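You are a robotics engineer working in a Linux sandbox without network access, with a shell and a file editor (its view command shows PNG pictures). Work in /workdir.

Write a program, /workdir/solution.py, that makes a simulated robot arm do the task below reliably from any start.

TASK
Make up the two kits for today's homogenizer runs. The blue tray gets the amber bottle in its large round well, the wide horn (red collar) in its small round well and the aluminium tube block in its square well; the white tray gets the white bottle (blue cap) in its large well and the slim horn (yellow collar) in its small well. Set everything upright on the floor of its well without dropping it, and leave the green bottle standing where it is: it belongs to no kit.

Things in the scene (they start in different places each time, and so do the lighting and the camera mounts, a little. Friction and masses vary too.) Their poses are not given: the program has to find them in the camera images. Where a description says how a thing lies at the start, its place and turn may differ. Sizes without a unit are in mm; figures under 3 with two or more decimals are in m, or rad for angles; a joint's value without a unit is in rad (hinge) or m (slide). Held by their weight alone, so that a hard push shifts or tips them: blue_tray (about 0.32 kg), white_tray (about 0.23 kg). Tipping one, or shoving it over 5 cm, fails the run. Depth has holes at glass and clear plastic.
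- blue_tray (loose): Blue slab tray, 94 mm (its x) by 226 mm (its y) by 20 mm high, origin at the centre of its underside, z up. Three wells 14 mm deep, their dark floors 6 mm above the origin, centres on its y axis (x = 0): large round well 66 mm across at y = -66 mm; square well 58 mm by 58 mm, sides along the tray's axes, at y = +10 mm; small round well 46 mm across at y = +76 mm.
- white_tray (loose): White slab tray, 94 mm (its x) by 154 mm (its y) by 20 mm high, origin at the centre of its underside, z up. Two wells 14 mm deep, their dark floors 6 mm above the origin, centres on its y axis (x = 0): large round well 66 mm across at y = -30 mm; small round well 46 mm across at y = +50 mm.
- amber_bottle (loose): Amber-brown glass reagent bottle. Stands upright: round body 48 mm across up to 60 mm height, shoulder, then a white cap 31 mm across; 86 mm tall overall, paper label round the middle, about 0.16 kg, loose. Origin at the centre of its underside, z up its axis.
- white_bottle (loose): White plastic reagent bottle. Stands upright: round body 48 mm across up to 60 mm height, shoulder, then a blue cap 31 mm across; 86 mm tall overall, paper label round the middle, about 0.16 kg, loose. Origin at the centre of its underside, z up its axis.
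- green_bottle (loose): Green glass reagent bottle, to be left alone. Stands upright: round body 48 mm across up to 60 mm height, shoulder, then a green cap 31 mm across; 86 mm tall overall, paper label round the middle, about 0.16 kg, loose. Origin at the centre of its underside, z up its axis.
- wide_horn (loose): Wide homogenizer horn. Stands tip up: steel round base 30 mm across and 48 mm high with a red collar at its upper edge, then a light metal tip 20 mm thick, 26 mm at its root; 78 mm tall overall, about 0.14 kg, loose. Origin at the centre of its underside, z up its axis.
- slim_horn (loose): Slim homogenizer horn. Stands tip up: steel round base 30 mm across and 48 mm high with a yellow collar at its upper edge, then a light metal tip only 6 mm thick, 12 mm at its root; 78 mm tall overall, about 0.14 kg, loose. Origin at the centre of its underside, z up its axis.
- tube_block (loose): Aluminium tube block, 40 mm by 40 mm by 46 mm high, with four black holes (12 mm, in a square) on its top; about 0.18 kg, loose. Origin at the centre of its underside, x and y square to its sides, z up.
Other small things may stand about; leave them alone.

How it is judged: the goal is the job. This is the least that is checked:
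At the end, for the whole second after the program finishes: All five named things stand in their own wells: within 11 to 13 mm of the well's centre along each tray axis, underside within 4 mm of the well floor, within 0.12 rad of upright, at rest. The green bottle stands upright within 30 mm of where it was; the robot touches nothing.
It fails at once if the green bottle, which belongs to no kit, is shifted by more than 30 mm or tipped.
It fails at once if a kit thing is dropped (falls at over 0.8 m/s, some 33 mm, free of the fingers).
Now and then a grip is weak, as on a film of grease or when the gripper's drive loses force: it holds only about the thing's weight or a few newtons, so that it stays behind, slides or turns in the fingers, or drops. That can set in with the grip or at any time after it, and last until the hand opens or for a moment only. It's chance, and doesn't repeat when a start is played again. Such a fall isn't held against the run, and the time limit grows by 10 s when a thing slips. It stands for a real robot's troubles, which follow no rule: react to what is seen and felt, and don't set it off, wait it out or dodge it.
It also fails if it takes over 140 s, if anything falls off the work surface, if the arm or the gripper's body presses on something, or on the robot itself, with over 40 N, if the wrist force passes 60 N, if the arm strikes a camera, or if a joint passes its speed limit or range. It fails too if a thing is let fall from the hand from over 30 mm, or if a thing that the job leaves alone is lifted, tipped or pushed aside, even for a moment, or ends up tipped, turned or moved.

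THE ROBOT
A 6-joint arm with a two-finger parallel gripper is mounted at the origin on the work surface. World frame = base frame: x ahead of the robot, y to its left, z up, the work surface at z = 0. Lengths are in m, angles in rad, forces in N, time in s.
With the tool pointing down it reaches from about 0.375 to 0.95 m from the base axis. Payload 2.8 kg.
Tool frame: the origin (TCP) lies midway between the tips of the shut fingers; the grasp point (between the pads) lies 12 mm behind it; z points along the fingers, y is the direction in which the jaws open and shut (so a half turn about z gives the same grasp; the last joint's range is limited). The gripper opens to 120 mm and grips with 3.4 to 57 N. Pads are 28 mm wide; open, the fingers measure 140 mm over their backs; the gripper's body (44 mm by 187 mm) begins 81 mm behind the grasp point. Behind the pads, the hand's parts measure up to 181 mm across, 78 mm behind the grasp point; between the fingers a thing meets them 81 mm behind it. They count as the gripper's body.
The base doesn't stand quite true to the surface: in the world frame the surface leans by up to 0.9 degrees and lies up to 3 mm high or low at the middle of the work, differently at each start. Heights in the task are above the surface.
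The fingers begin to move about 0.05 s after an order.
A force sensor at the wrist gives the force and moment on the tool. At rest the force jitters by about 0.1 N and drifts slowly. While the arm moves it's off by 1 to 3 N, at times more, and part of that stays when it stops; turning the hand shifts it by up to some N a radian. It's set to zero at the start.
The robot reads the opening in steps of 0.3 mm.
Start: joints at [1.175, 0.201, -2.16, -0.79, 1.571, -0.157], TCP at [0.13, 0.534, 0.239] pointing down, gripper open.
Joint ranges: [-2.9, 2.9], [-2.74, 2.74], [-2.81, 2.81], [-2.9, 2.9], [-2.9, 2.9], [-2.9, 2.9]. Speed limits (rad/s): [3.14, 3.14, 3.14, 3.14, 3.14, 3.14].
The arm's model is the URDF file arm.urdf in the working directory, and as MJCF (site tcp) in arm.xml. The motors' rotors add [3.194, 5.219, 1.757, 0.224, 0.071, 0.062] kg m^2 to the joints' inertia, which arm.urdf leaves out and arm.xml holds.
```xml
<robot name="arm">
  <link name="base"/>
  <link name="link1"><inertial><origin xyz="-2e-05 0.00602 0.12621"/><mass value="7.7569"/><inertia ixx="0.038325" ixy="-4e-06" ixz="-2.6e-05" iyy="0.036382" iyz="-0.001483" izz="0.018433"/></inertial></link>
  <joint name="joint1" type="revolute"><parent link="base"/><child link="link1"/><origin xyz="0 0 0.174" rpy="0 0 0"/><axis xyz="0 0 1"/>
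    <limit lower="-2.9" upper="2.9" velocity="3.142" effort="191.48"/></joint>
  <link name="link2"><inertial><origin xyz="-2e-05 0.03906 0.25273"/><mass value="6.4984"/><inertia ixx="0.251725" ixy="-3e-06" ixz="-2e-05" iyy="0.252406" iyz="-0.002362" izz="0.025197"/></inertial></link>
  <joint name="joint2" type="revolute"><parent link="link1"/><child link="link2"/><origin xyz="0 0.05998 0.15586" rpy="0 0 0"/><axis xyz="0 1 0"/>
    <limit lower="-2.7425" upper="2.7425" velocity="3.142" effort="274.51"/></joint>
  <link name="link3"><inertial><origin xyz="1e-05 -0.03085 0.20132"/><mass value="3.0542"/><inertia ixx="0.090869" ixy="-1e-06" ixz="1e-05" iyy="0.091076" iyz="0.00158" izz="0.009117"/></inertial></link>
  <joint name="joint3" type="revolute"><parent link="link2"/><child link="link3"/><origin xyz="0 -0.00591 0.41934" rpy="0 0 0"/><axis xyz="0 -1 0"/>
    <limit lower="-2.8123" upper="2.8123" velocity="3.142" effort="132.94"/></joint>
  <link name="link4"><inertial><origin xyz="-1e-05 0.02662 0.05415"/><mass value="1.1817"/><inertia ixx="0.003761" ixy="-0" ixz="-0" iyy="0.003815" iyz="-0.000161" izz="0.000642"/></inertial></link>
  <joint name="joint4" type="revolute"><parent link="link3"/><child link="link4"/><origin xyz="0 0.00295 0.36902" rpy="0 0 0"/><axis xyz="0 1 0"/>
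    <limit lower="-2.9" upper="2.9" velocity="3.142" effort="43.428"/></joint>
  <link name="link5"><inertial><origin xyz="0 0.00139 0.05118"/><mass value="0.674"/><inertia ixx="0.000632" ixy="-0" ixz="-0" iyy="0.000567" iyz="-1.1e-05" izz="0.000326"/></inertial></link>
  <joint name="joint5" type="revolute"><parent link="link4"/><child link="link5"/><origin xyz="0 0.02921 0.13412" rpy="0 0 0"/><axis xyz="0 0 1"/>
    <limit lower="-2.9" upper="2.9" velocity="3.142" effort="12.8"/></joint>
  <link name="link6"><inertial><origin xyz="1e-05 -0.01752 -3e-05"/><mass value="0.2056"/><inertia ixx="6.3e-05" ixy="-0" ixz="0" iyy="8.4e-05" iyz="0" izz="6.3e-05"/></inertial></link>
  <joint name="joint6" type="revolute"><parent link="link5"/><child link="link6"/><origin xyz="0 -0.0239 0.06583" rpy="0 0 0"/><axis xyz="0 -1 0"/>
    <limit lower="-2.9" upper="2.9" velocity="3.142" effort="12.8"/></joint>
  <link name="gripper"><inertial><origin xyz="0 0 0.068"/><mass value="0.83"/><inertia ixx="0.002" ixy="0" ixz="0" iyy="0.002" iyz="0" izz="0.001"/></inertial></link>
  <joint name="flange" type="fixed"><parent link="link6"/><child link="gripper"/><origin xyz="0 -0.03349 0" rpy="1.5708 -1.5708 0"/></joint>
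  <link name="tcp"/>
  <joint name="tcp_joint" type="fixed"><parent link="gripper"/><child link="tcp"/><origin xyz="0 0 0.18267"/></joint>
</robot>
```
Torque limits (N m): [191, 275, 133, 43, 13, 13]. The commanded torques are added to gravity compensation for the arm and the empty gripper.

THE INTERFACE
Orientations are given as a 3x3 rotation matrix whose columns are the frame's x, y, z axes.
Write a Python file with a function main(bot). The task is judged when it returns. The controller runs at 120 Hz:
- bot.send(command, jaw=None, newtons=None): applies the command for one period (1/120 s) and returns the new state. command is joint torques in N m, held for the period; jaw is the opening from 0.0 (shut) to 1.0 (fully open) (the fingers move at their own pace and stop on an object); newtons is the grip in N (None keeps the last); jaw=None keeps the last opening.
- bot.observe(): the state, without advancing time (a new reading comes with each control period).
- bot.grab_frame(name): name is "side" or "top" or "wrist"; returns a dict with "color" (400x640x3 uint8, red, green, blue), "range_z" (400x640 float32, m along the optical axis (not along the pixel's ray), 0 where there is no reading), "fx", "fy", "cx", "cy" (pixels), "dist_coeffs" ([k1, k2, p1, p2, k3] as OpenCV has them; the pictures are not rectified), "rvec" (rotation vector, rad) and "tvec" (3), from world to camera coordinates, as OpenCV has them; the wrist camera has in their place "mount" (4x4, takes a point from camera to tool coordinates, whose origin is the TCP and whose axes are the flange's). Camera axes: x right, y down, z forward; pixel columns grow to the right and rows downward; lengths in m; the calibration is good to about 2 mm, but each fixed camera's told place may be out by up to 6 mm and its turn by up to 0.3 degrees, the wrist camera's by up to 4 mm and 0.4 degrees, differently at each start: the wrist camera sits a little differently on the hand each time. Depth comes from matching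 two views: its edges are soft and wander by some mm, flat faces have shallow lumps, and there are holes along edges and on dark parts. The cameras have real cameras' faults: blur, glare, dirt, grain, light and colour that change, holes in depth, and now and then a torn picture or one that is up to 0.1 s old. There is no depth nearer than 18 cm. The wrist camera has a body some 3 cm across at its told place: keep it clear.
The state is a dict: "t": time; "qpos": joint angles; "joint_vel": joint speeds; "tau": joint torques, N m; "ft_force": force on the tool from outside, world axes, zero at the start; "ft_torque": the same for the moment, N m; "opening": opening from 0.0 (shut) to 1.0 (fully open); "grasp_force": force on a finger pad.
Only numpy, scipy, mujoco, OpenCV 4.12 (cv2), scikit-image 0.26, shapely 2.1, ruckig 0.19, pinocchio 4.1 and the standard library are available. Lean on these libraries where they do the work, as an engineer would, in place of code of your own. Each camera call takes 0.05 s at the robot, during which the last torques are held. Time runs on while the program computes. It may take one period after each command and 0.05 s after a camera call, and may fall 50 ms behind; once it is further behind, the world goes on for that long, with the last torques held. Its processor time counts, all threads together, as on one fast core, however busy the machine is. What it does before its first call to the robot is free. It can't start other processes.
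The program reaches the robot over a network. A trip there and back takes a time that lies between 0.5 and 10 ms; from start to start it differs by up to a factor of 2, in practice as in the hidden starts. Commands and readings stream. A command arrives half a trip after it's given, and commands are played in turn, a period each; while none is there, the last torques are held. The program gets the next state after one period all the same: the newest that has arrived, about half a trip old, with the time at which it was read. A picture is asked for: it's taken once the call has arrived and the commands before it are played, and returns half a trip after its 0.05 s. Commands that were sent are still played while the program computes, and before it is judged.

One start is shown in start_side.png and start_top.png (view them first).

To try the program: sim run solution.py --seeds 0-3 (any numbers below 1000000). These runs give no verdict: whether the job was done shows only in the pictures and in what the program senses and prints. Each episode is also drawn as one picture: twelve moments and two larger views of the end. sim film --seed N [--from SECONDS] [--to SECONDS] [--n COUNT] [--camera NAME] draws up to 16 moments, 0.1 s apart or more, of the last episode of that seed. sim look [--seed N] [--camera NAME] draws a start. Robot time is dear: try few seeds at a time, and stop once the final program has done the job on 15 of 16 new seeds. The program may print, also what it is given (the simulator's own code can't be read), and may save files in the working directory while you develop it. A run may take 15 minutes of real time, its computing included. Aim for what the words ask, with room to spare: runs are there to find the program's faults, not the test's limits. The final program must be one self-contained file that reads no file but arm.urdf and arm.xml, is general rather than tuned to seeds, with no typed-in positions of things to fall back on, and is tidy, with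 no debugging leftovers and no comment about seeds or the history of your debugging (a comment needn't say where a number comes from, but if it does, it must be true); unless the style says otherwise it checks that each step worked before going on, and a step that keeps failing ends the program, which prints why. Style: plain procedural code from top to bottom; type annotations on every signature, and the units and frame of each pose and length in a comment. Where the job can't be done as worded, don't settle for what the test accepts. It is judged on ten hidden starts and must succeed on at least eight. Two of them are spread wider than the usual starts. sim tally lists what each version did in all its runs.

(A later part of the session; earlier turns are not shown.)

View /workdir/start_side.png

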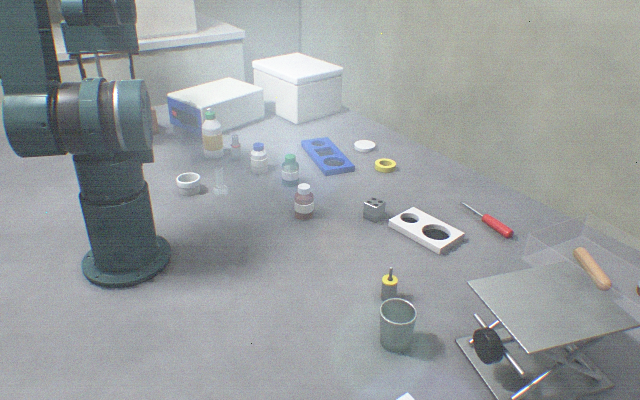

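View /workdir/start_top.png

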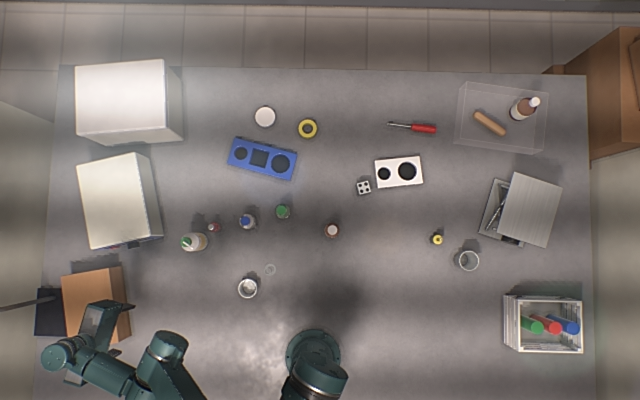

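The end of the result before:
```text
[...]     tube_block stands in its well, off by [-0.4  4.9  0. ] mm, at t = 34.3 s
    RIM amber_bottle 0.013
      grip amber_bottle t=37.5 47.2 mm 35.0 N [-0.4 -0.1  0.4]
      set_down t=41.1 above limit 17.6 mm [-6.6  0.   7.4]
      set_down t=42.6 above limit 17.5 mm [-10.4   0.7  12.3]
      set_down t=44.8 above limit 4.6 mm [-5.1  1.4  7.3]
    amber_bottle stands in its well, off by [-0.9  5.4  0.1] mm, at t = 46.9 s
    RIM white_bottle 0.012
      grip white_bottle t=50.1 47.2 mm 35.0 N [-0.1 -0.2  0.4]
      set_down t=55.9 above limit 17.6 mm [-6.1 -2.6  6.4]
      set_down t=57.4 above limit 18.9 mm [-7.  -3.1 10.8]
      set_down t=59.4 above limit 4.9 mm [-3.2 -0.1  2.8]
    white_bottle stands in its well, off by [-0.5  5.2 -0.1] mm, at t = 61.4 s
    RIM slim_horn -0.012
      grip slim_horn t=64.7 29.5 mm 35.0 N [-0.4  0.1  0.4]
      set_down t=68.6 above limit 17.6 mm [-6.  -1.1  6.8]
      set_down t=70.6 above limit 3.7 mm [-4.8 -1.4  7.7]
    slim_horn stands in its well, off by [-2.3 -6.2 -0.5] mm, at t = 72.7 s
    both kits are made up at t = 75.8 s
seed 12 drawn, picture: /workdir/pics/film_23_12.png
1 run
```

```bash
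cd /workdir; awk 'length>120{print FILENAME": "FNR}' solution.py; md5sum solution.py; sim run solution.py --seeds 100-107 2>&1
```

```text
826521f248b9db596cb2dd476c6c201f  solution.py
seed 100: ran (68.55 s, 2.39 s of it while the program computed)
  peaks (forces smoothed over 0.04 s; joint_speed as a share of its limit): {'wrist_N': 8.35, 'joint_speed': 0.64}
  printed:
    amber_bottle stands in its well, off by [0.5 0.5 0.2] mm, at t = 20.0 s
    wide_horn stands in its well, off by [ 1.4  1.3 -0.1] mm, at t = 30.4 s
    white_bottle stands in its well, off by [0.8 0.5 0. ] mm, at t = 42.9 s
    slim_horn stands in its well, off by [ 1.8 -1.4 -0.3] mm, at t = 52.4 s
    tube_block stands in its well, off by [ 0.8 -0.8  0.1] mm, at t = 63.6 s
    both kits are made up at t = 67.2 s
seed 101: ran (63.92 s, 2.58 s of it while the program computed)
  peaks (forces smoothed over 0.04 s; joint_speed as a share of its limit): {'wrist_N': 13.71, 'joint_speed': 0.64}
  printed:
    slim_horn stands in its well, off by [ 0.3  0.2 -0.5] mm, at t = 19.7 s
    wide_horn stands in its well, off by [ 0.7  0.3 -0.3] mm, at t = 31.0 s
    amber_bottle stands in its well, off by [-0.3 -1.1 -0.1] mm, at t = 40.9 s
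    tube_block stands in its well, off by [ 0.4 -0.4 -0.1] mm, at t = 50.0 s
    white_bottle stands in its well, off by [ 0.4  0.  -0.2] mm, at t = 59.0 s
    both kits are made up at t = 62.6 s
seed 102: ran (70.35 s, 2.87 s of it while the program computed)
  peaks (forces smoothed over 0.04 s; joint_speed as a share of its limit): {'wrist_N': 13.36, 'joint_speed': 0.64}
  printed:
    white_bottle stands in its well, off by [ 0.6 -0.6 -0.1] mm, at t = 16.9 s
    tube_block stands in its well, off by [0.2 0.8 0.1] mm, at t = 25.9 s
    wide_horn stands in its well, off by [-0.3  0.3 -0.1] mm, at t = 35.9 s
    slim_horn stands in its well, off by [-0.1 -0.7 -0.4] mm, at t = 47.4 s
    amber_bottle: no firm grip (48 mm, 7 N)
    amber_bottle: no firm grip (48 mm, 8 N)
    amber_bottle stands in its well, off by [ 0.3 -2.8  0.1] mm, at t = 66.0 s
    both kits are made up at t = 69.0 s
seed 103: ran (72.67 s, 2.88 s of it while the program computed)
  peaks (forces smoothed over 0.04 s; joint_speed as a share of its limit): {'wrist_N': 11.87, 'joint_speed': 0.65}
  printed:
    white_bottle: the grip failed at t = 11.2 s
    white_bottle stands in its well, off by [ 0.5 -0.   0.2] mm, at t = 23.6 s
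    wide_horn stands in its well, off by [ 1.2  0.2 -0. ] mm, at t = 34.2 s
    tube_block stands in its well, off by [ 0.3 -1.   0.2] mm, at t = 43.7 s
    slim_horn stands in its well, off by [ 1.4  0.7 -0.2] mm, at t = 54.5 s
    amber_bottle stands in its well, off by [ 0.2 -0.3  0.3] mm, at t = 68.0 s
    both kits are made up at t = 71.3 s
seed 104: ran (64.47 s, 2.79 s of it while the program computed)
  peaks (forces smoothed over 0.04 s; joint_speed as a share of its limit): {'wrist_N': 8.97, 'joint_speed': 0.64}
  printed:
    amber_bottle stands in its well, off by [0.8 0.6 0.4] mm, at t = 18.9 s
    tube_block stands in its well, off by [0.7 2.2 0.4] mm, at t = 28.6 s
    white_bottle stands in its well, off by [ 1.6 -0.1  0.2] mm, at t = 38.6 s
    slim_horn stands in its well, off by [ 1.1 -1.1 -0.2] mm, at t = 48.4 s
    wide_horn stands in its well, off by [-0.4  0.9  0.2] mm, at t = 60.1 s
    both kits are made up at t = 63.2 s
seed 105: ran (67.63 s, 2.76 s of it while the program computed)
  peaks (forces smoothed over 0.04 s; joint_speed as a share of its limit): {'wrist_N': 12.08, 'joint_speed': 0.64}
  printed:
    tube_block stands in its well, off by [ 2.  -0.7  0.4] mm, at t = 18.9 s
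    white_bottle stands in its well, off by [ 1.6 -0.6  0.6] mm, at t = 30.1 s
    slim_horn stands in its well, off by [ 2.4 -0.2 -0. ] mm, at t = 39.3 s
    wide_horn stands in its well, off by [1.5 0.5 0.5] mm, at t = 49.7 s
    amber_bottle stands in its well, off by [-0.2 -1.9  0.5] mm, at t = 62.9 s
    both kits are made up at t = 66.3 s
seed 106: ran (64.93 s, 2.62 s of it while the program computed)
  peaks (forces smoothed over 0.04 s; joint_speed as a share of its limit): {'wrist_N': 9.37, 'joint_speed': 0.64}
  printed:
    white_bottle stands in its well, off by [1.3 0.6 0.4] mm, at t = 18.8 s
    tube_block stands in its well, off by [ 1.9 -0.4  0.4] mm, at t = 29.5 s
    amber_bottle stands in its well, off by [ 2.6 -1.6  0.5] mm, at t = 38.3 s
    wide_horn stands in its well, off by [1.8 0.8 0.2] mm, at t = 47.7 s
    slim_horn stands in its well, off by [ 0.4  1.6 -0.1] mm, at t = 59.7 s
    both kits are made up at t = 63.6 s
seed 107: ran (71.16 s, 2.77 s of it while the program computed)
  peaks (forces smoothed over 0.04 s; joint_speed as a share of its limit): {'wrist_N': 9.86, 'joint_speed': 0.64}
  printed:
    amber_bottle stands in its well, off by [-0.  -0.1 -0. ] mm, at t = 19.0 s
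    white_bottle stands in its well, off by [ 1.   0.6 -0.1] mm, at t = 30.5 s
    slim_horn stands in its well, off by [ 1.  -0.4 -0.5] mm, at t = 40.8 s
    tube_block stands in its well, off by [ 0.2 -0.7 -0. ] mm, at t = 54.2 s
    wide_horn stands in its well, off by [ 0.5  2.1 -0.2] mm, at t = 66.5 s
    both kits are made up at t = 69.8 s
seed 100 drawn, picture: /workdir/pics/film_31_100.png
seed 101 drawn, picture: /workdir/pics/film_31_101.png
seed 102 drawn, picture: /workdir/pics/film_31_102.png
seed 103 drawn, picture: /workdir/pics/film_31_103.png
seed 104 drawn, picture: /workdir/pics/film_31_104.png
seed 105 drawn, picture: /workdir/pics/film_31_105.png
seed 106 drawn, picture: /workdir/pics/film_31_106.png
seed 107 drawn, picture: /workdir/pics/film_31_107.png
8 run
```

```bash
cd /workdir; sim run solution.py --seeds 108-115 2>&1 | grep -v drawn; cat > ends.py <<'E'
import cv2,glob,numpy as np
for k,rg in enumerate((range(100,108),range(108,116))):
    ims=[]
    for s in rg:
        im=cv2.imread(sorted(glob.glob(f'pics/film_*_{s}.png'))[-1])[675:,600:][90:350,110:520];im=cv2.resize(im,None,fx=1.9,fy=1.9,interpolation=cv2.INTER_CUBIC)
        cv2.putText(im,str(s),(5,25),0,.8,(0,255,255),2);ims.append(im)
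    cv2.imwrite(f'ends{k}.png',np.vstack([np.hstack(ims[i:i+2]) for i in range(0,8,2)]))
E
python ends.py
```

View /workdir/ends0.png

View /workdir/ends1.png

```text
seed 108: ran (67.71 s, 2.75 s of it while the program computed)
  peaks (forces smoothed over 0.04 s; joint_speed as a share of its limit): {'wrist_N': 11.58, 'joint_speed': 0.64}
  printed:
    wide_horn stands in its well, off by [ 1.4 -0.3  0. ] mm, at t = 20.3 s
    white_bottle stands in its well, off by [ 0.5 -0.4 -0.1] mm, at t = 31.1 s
    slim_horn stands in its well, off by [ 0.5 -0.6 -0.3] mm, at t = 39.8 s
    tube_block stands in its well, off by [0.9 1.2 0.1] mm, at t = 51.7 s
    amber_bottle stands in its well, off by [ 1.6 -1.2  0.1] mm, at t = 62.7 s
    both kits are made up at t = 66.4 s
seed 109: ran (60.7 s, 2.86 s of it while the program computed)
  peaks (forces smoothed over 0.04 s; joint_speed as a share of its limit): {'wrist_N': 9.59, 'joint_speed': 0.64}
  printed:
    amber_bottle stands in its well, off by [ 0.2 -0.7 -0.5] mm, at t = 17.8 s
    tube_block stands in its well, off by [ 0.  -1.2 -0.4] mm, at t = 26.7 s
    slim_horn stands in its well, off by [ 1.1 -1.1 -0.8] mm, at t = 36.9 s
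    white_bottle stands in its well, off by [ 1.3 -0.3 -0.5] mm, at t = 46.2 s
    wide_horn stands in its well, off by [ 1.2 -0.3 -0.4] mm, at t = 55.8 s
    both kits are made up at t = 59.4 s
seed 110: ran (60.59 s, 2.96 s of it while the program computed)
  peaks (forces smoothed over 0.04 s; joint_speed as a share of its limit): {'wrist_N': 12.38, 'joint_speed': 0.64}
  printed:
    tube_block stands in its well, off by [1.3 0.2 0.4] mm, at t = 17.9 s
    wide_horn stands in its well, off by [0.2 0.9 0.4] mm, at t = 26.8 s
    amber_bottle stands in its well, off by [ 1.  -2.3  0.4] mm, at t = 36.0 s
    slim_horn stands in its well, off by [-0.4 -0.2 -0.2] mm, at t = 45.9 s
    white_bottle stands in its well, off by [ 0.6 -0.4  0.4] mm, at t = 56.3 s
    both kits are made up at t = 59.3 s
seed 111: ran (71.92 s, 2.48 s of it while the program computed)
  peaks (forces smoothed over 0.04 s; joint_speed as a share of its limit): {'wrist_N': 12.77, 'joint_speed': 0.64}
  printed:
    wide_horn stands in its well, off by [ 1.8 -1.1 -0.5] mm, at t = 19.6 s
    slim_horn stands in its well, off by [ 1.2  0.7 -0.8] mm, at t = 30.6 s
    white_bottle stands in its well, off by [ 1.  -0.3 -0.6] mm, at t = 40.3 s
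    amber_bottle: the grip failed at t = 43.7 s
    amber_bottle stands in its well, off by [ 2.3 -0.1 -0.4] mm, at t = 56.6 s
    tube_block stands in its well, off by [-0.1  0.3 -0.3] mm, at t = 66.6 s
    both kits are made up at t = 70.6 s
seed 112: ran (62.6 s, 2.83 s of it while the program computed)
  peaks (forces smoothed over 0.04 s; joint_speed as a share of its limit): {'wrist_N': 10.07, 'joint_speed': 0.64}
  printed:
    slim_horn stands in its well, off by [ 1.   0.4 -0.4] mm, at t = 17.7 s
    tube_block stands in its well, off by [0.9 0.2 0.1] mm, at t = 27.3 s
    amber_bottle stands in its well, off by [ 1.3 -0.5  0.1] mm, at t = 37.3 s
    wide_horn stands in its well, off by [-1.2  1.3 -0.1] mm, at t = 47.7 s
    white_bottle stands in its well, off by [ 0.2 -0.2 -0.1] mm, at t = 58.1 s
    both kits are made up at t = 61.3 s
seed 113: ran (62.13 s, 2.49 s of it while the program computed)
  peaks (forces smoothed over 0.04 s; joint_speed as a share of its limit): {'wrist_N': 12.79, 'joint_speed': 0.64}
  printed:
    wide_horn stands in its well, off by [ 1.9 -0.1 -0. ] mm, at t = 19.4 s
    tube_block stands in its well, off by [ 0.9 -0.4  0.1] mm, at t = 28.8 s
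    slim_horn stands in its well, off by [ 0.   1.6 -0.4] mm, at t = 38.7 s
    white_bottle stands in its well, off by [ 0.1 -0.5 -0. ] mm, at t = 47.6 s
    amber_bottle stands in its well, off by [ 0.2 -1.4  0.2] mm, at t = 57.4 s
    both kits are made up at t = 60.8 s
seed 114: ran (61.89 s, 2.69 s of it while the program computed)
  peaks (forces smoothed over 0.04 s; joint_speed as a share of its limit): {'wrist_N': 12.7, 'joint_speed': 0.64}
  printed:
    wide_horn stands in its well, off by [1.  1.3 0. ] mm, at t = 17.8 s
    amber_bottle stands in its well, off by [-1.2 -0.9  0.3] mm, at t = 27.9 s
    slim_horn stands in its well, off by [ 0.1  0.5 -0.3] mm, at t = 37.6 s
    white_bottle stands in its well, off by [ 2.2 -0.2  0.2] mm, at t = 47.4 s
    tube_block stands in its well, off by [ 0.9 -0.9  0.2] mm, at t = 57.4 s
    both kits are made up at t = 60.6 s
seed 115: ran (61.62 s, 2.61 s of it while the program computed)
  peaks (forces smoothed over 0.04 s; joint_speed as a share of its limit): {'wrist_N': 12.87, 'joint_speed': 0.64}
  printed:
    tube_block stands in its well, off by [ 0.6 -0.3 -0.2] mm, at t = 16.8 s
    amber_bottle stands in its well, off by [-0.   0.9 -0.2] mm, at t = 25.9 s
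    slim_horn stands in its well, off by [ 1.  -0.8 -0.6] mm, at t = 35.8 s
    wide_horn stands in its well, off by [ 0.9 -0.3 -0.4] mm, at t = 47.5 s
    white_bottle stands in its well, off by [ 1.5  0.4 -0.4] mm, at t = 56.9 s
    both kits are made up at t = 60.3 s
8 run
```

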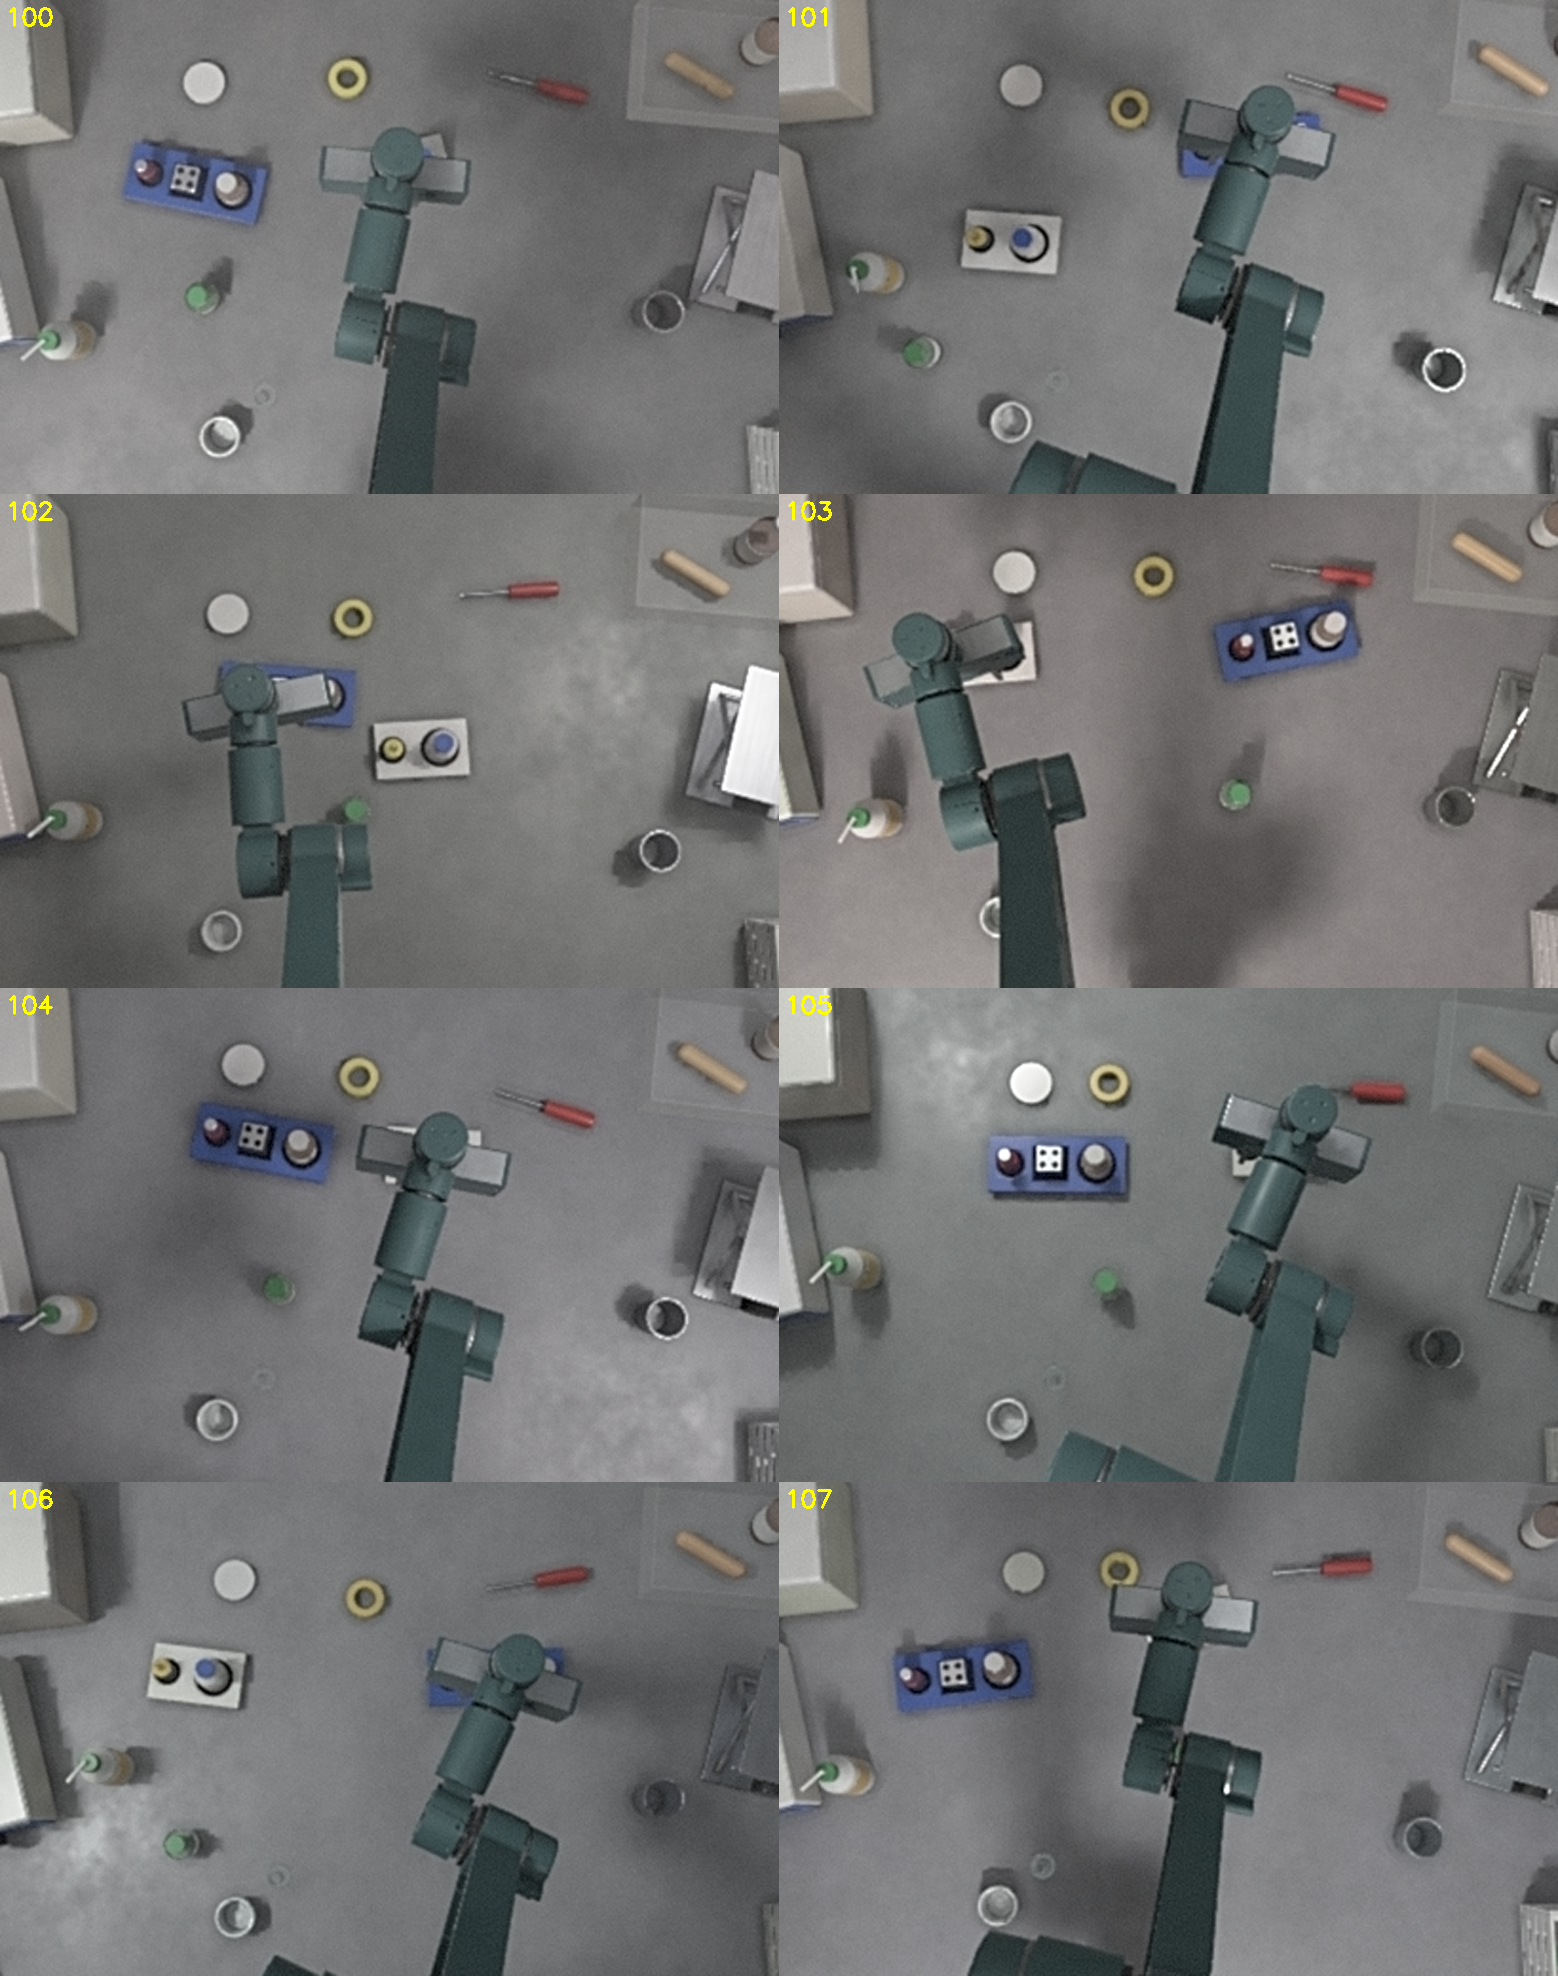

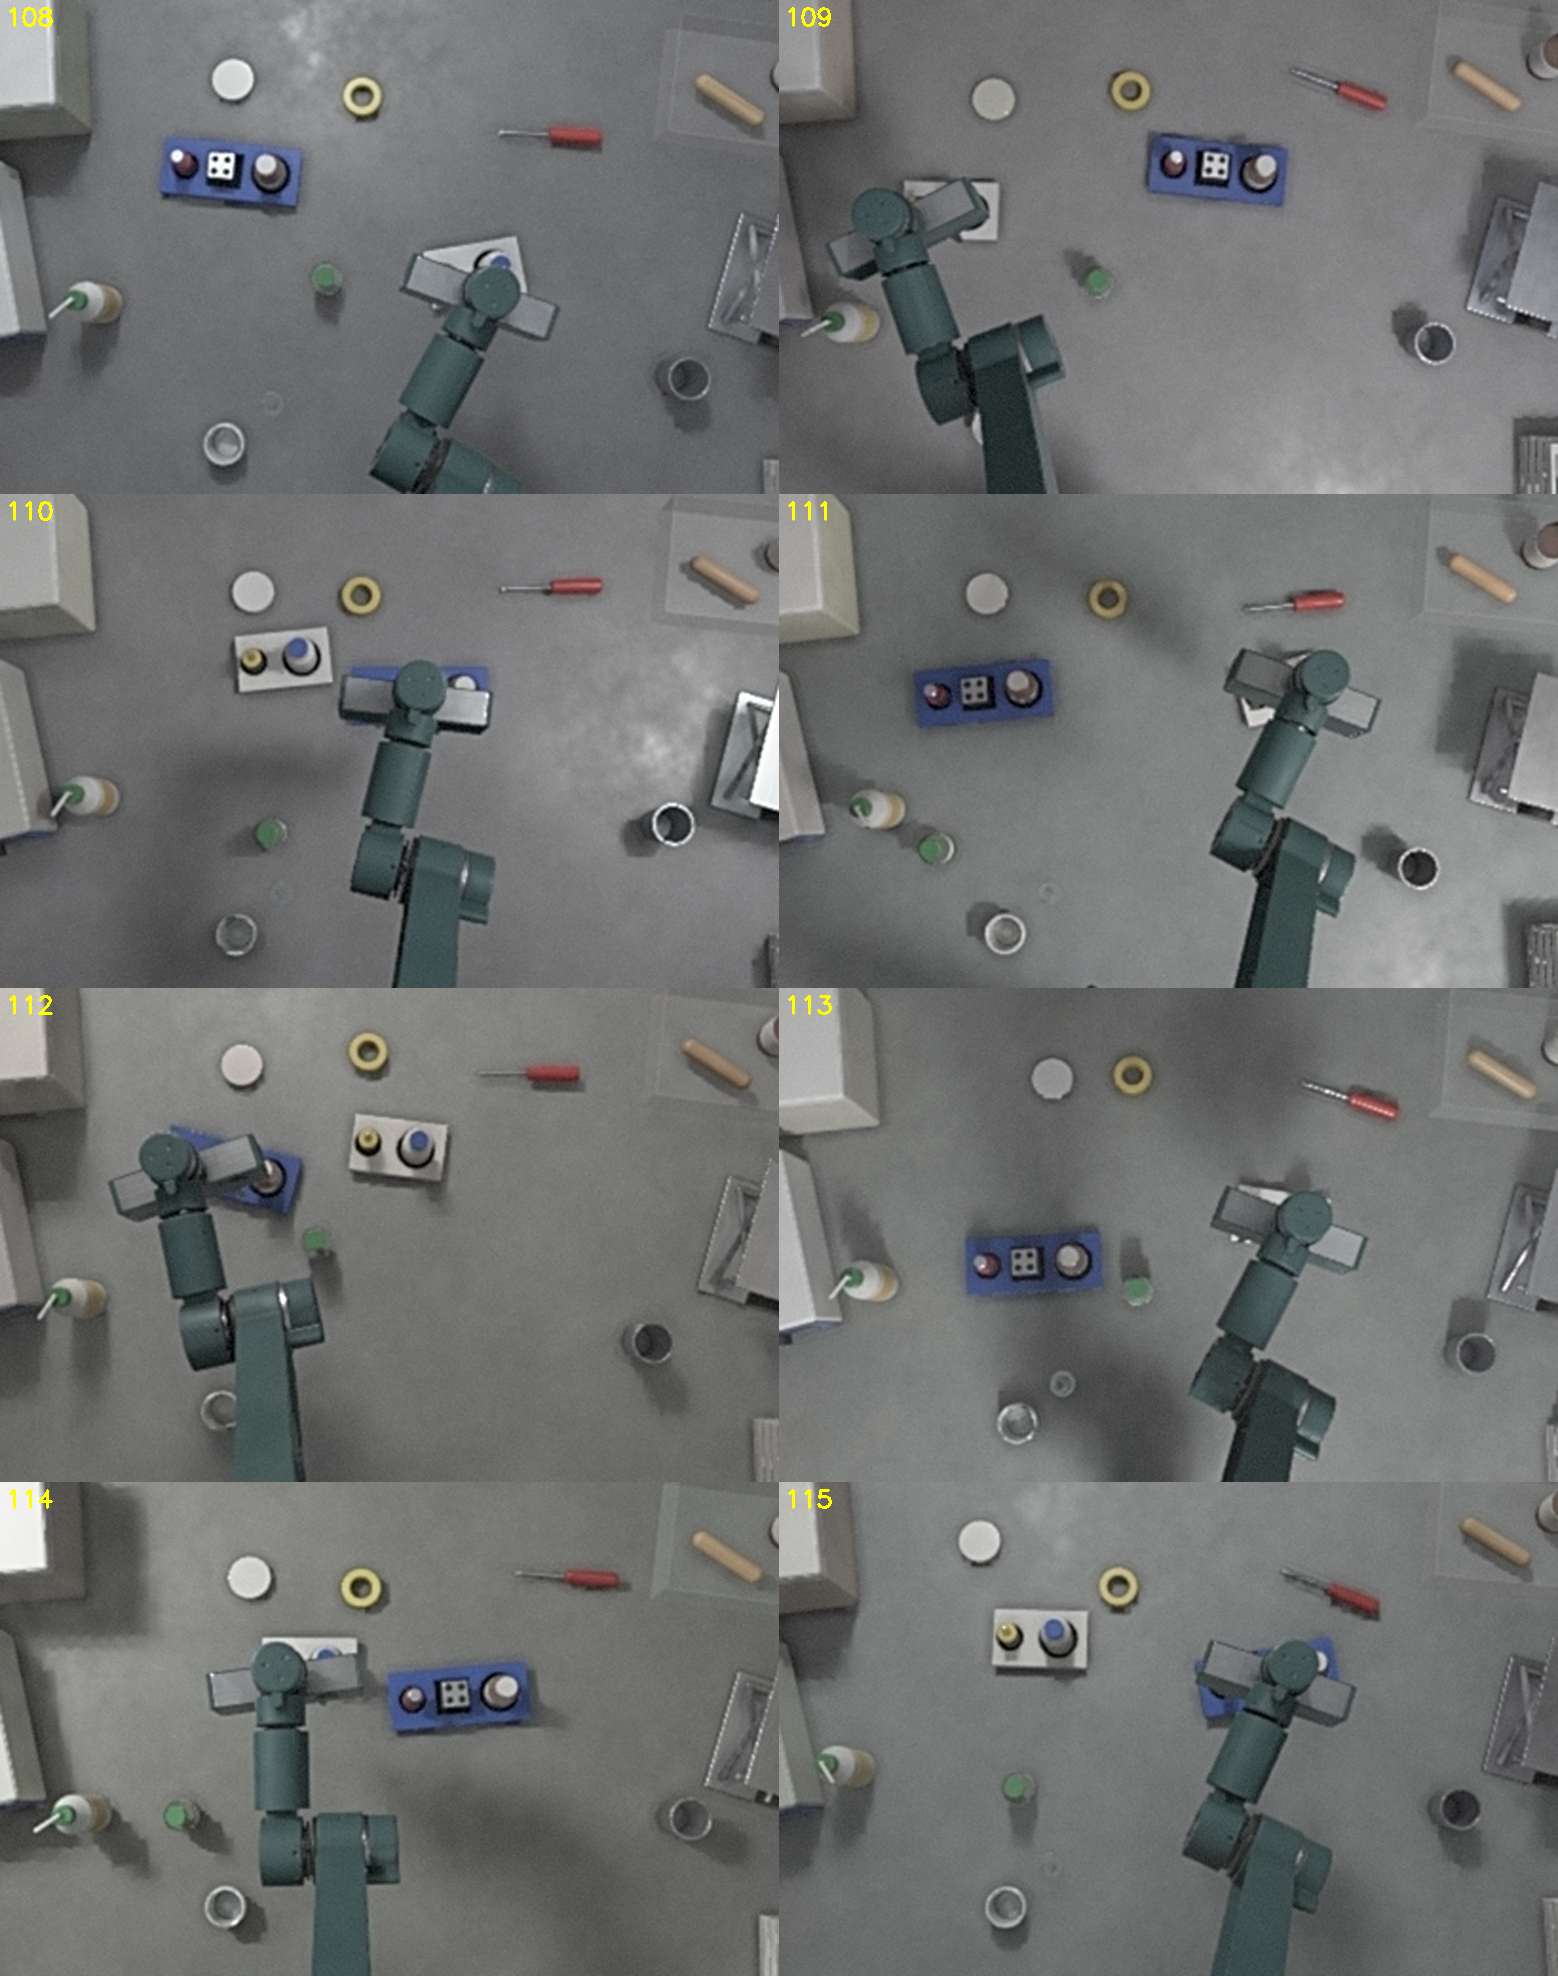

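```bash
cd /workdir; cat > ends2.py <<'E'
import cv2,glob,numpy as np,subprocess
W=[];D=[]
for s in range(100,116):
    f=cv2.imread(sorted(glob.glob(f'pics/film_*_{s}.png'))[-1]);w=f[675:,:600][70:270,120:480].copy();cv2.putText(w,str(s),(5,20),0,.6,(0,255,255),2);W.append(w)
    p=subprocess.run(f'sim film --seed {s} --from 0 --to 200 --n 2 --camera top',shell=True,capture_output=True,text=True).stdout.split()[-1]
    im=cv2.imread(p);D.append(im)
print(D[0].shape)
cv2.imwrite('m.png',np.vstack([np.hstack(W[i:i+4]) for i in range(0,16,4)]))
np.save('D.npy',np.array(D));cv2.imwrite('m2.png',D[7])
E
python ends2.py; sim tally
```

View /workdir/m.png

View /workdir/m2.png

```text
(450, 1200, 3)
version 1, cap.py: 2 runs, on seeds 0-1; peak wrist force 1 N, highest fall 0 mm, largest shift of a thing to be left alone 0 mm
version 2, t1.py: 2 runs, on seeds 1-2; peak wrist force 1 N, highest fall 0 mm, largest shift of a thing to be left alone 0 mm
version 3, dev.py: 8 runs, on seeds 1-8; peak wrist force 13 N, highest fall 0 mm, largest shift of a thing to be left alone 0 mm
version 4, dev_fall.py: 2 runs, on seeds 5-6; peak wrist force 10 N, highest fall 0 mm, largest shift of a thing to be left alone 0 mm
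version 5, dev.py: 4 runs, on seeds 5,9-11; peak wrist force 13 N, highest fall 0 mm, largest shift of a thing to be left alone 0 mm
version 6, dev_rim.py: 3 runs, on seeds 12-13; peak wrist force 11 N, highest fall 7 mm, largest shift of a thing to be left alone 11 mm
version 7, dev_wide.py: 1 runs, on seeds 14; peak wrist force 11 N, highest fall 0 mm, largest shift of a thing to be left alone 0 mm
version 8, dev_rim.py: 1 runs, on seeds 12; peak wrist force 16 N, highest fall 0 mm, largest shift of a thing to be left alone 0 mm
version 9, solution.py as it stands: 16 runs, on seeds 100-115; peak wrist force 14 N, highest fall 0 mm, largest shift of a thing to be left alone 0 mm
```

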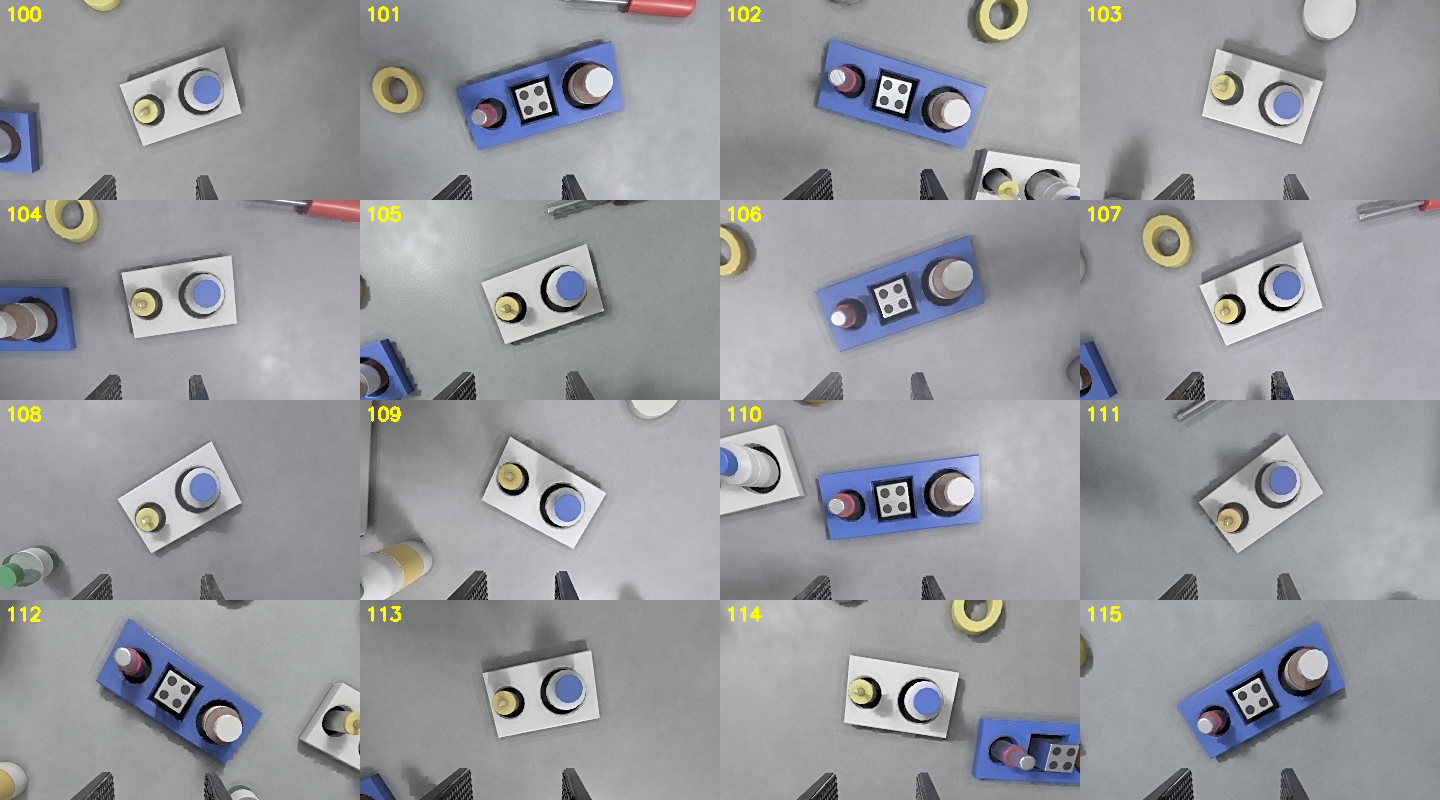

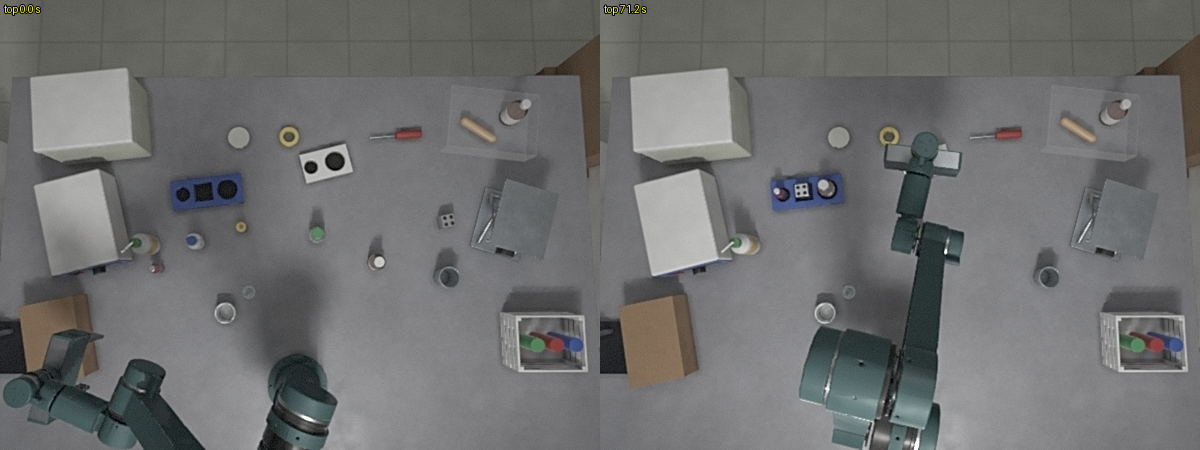

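```bash
cd /workdir; rm -rf data __pycache__ D.npy m.png m2.png ends*.png *.bak; for f in *.py; do [ $f != solution.py ] && rm $f; done; md5sum solution.py; ls; grep -n -i "seed\|debug\|todo" solution.py
```

```text
826521f248b9db596cb2dd476c6c201f  solution.py
arm.urdf
arm.xml
pics
solution.py
start_side.png
start_top.png
206:def solve_joints(robot: Robot, hand: Array, seed: Array) -> Array | None:
207:    """Joint angles (rad) near the seed that give the hand, or None if it is out of reach."""
209:    q, jacobian = seed.copy(), np.zeros((6, 6))
```

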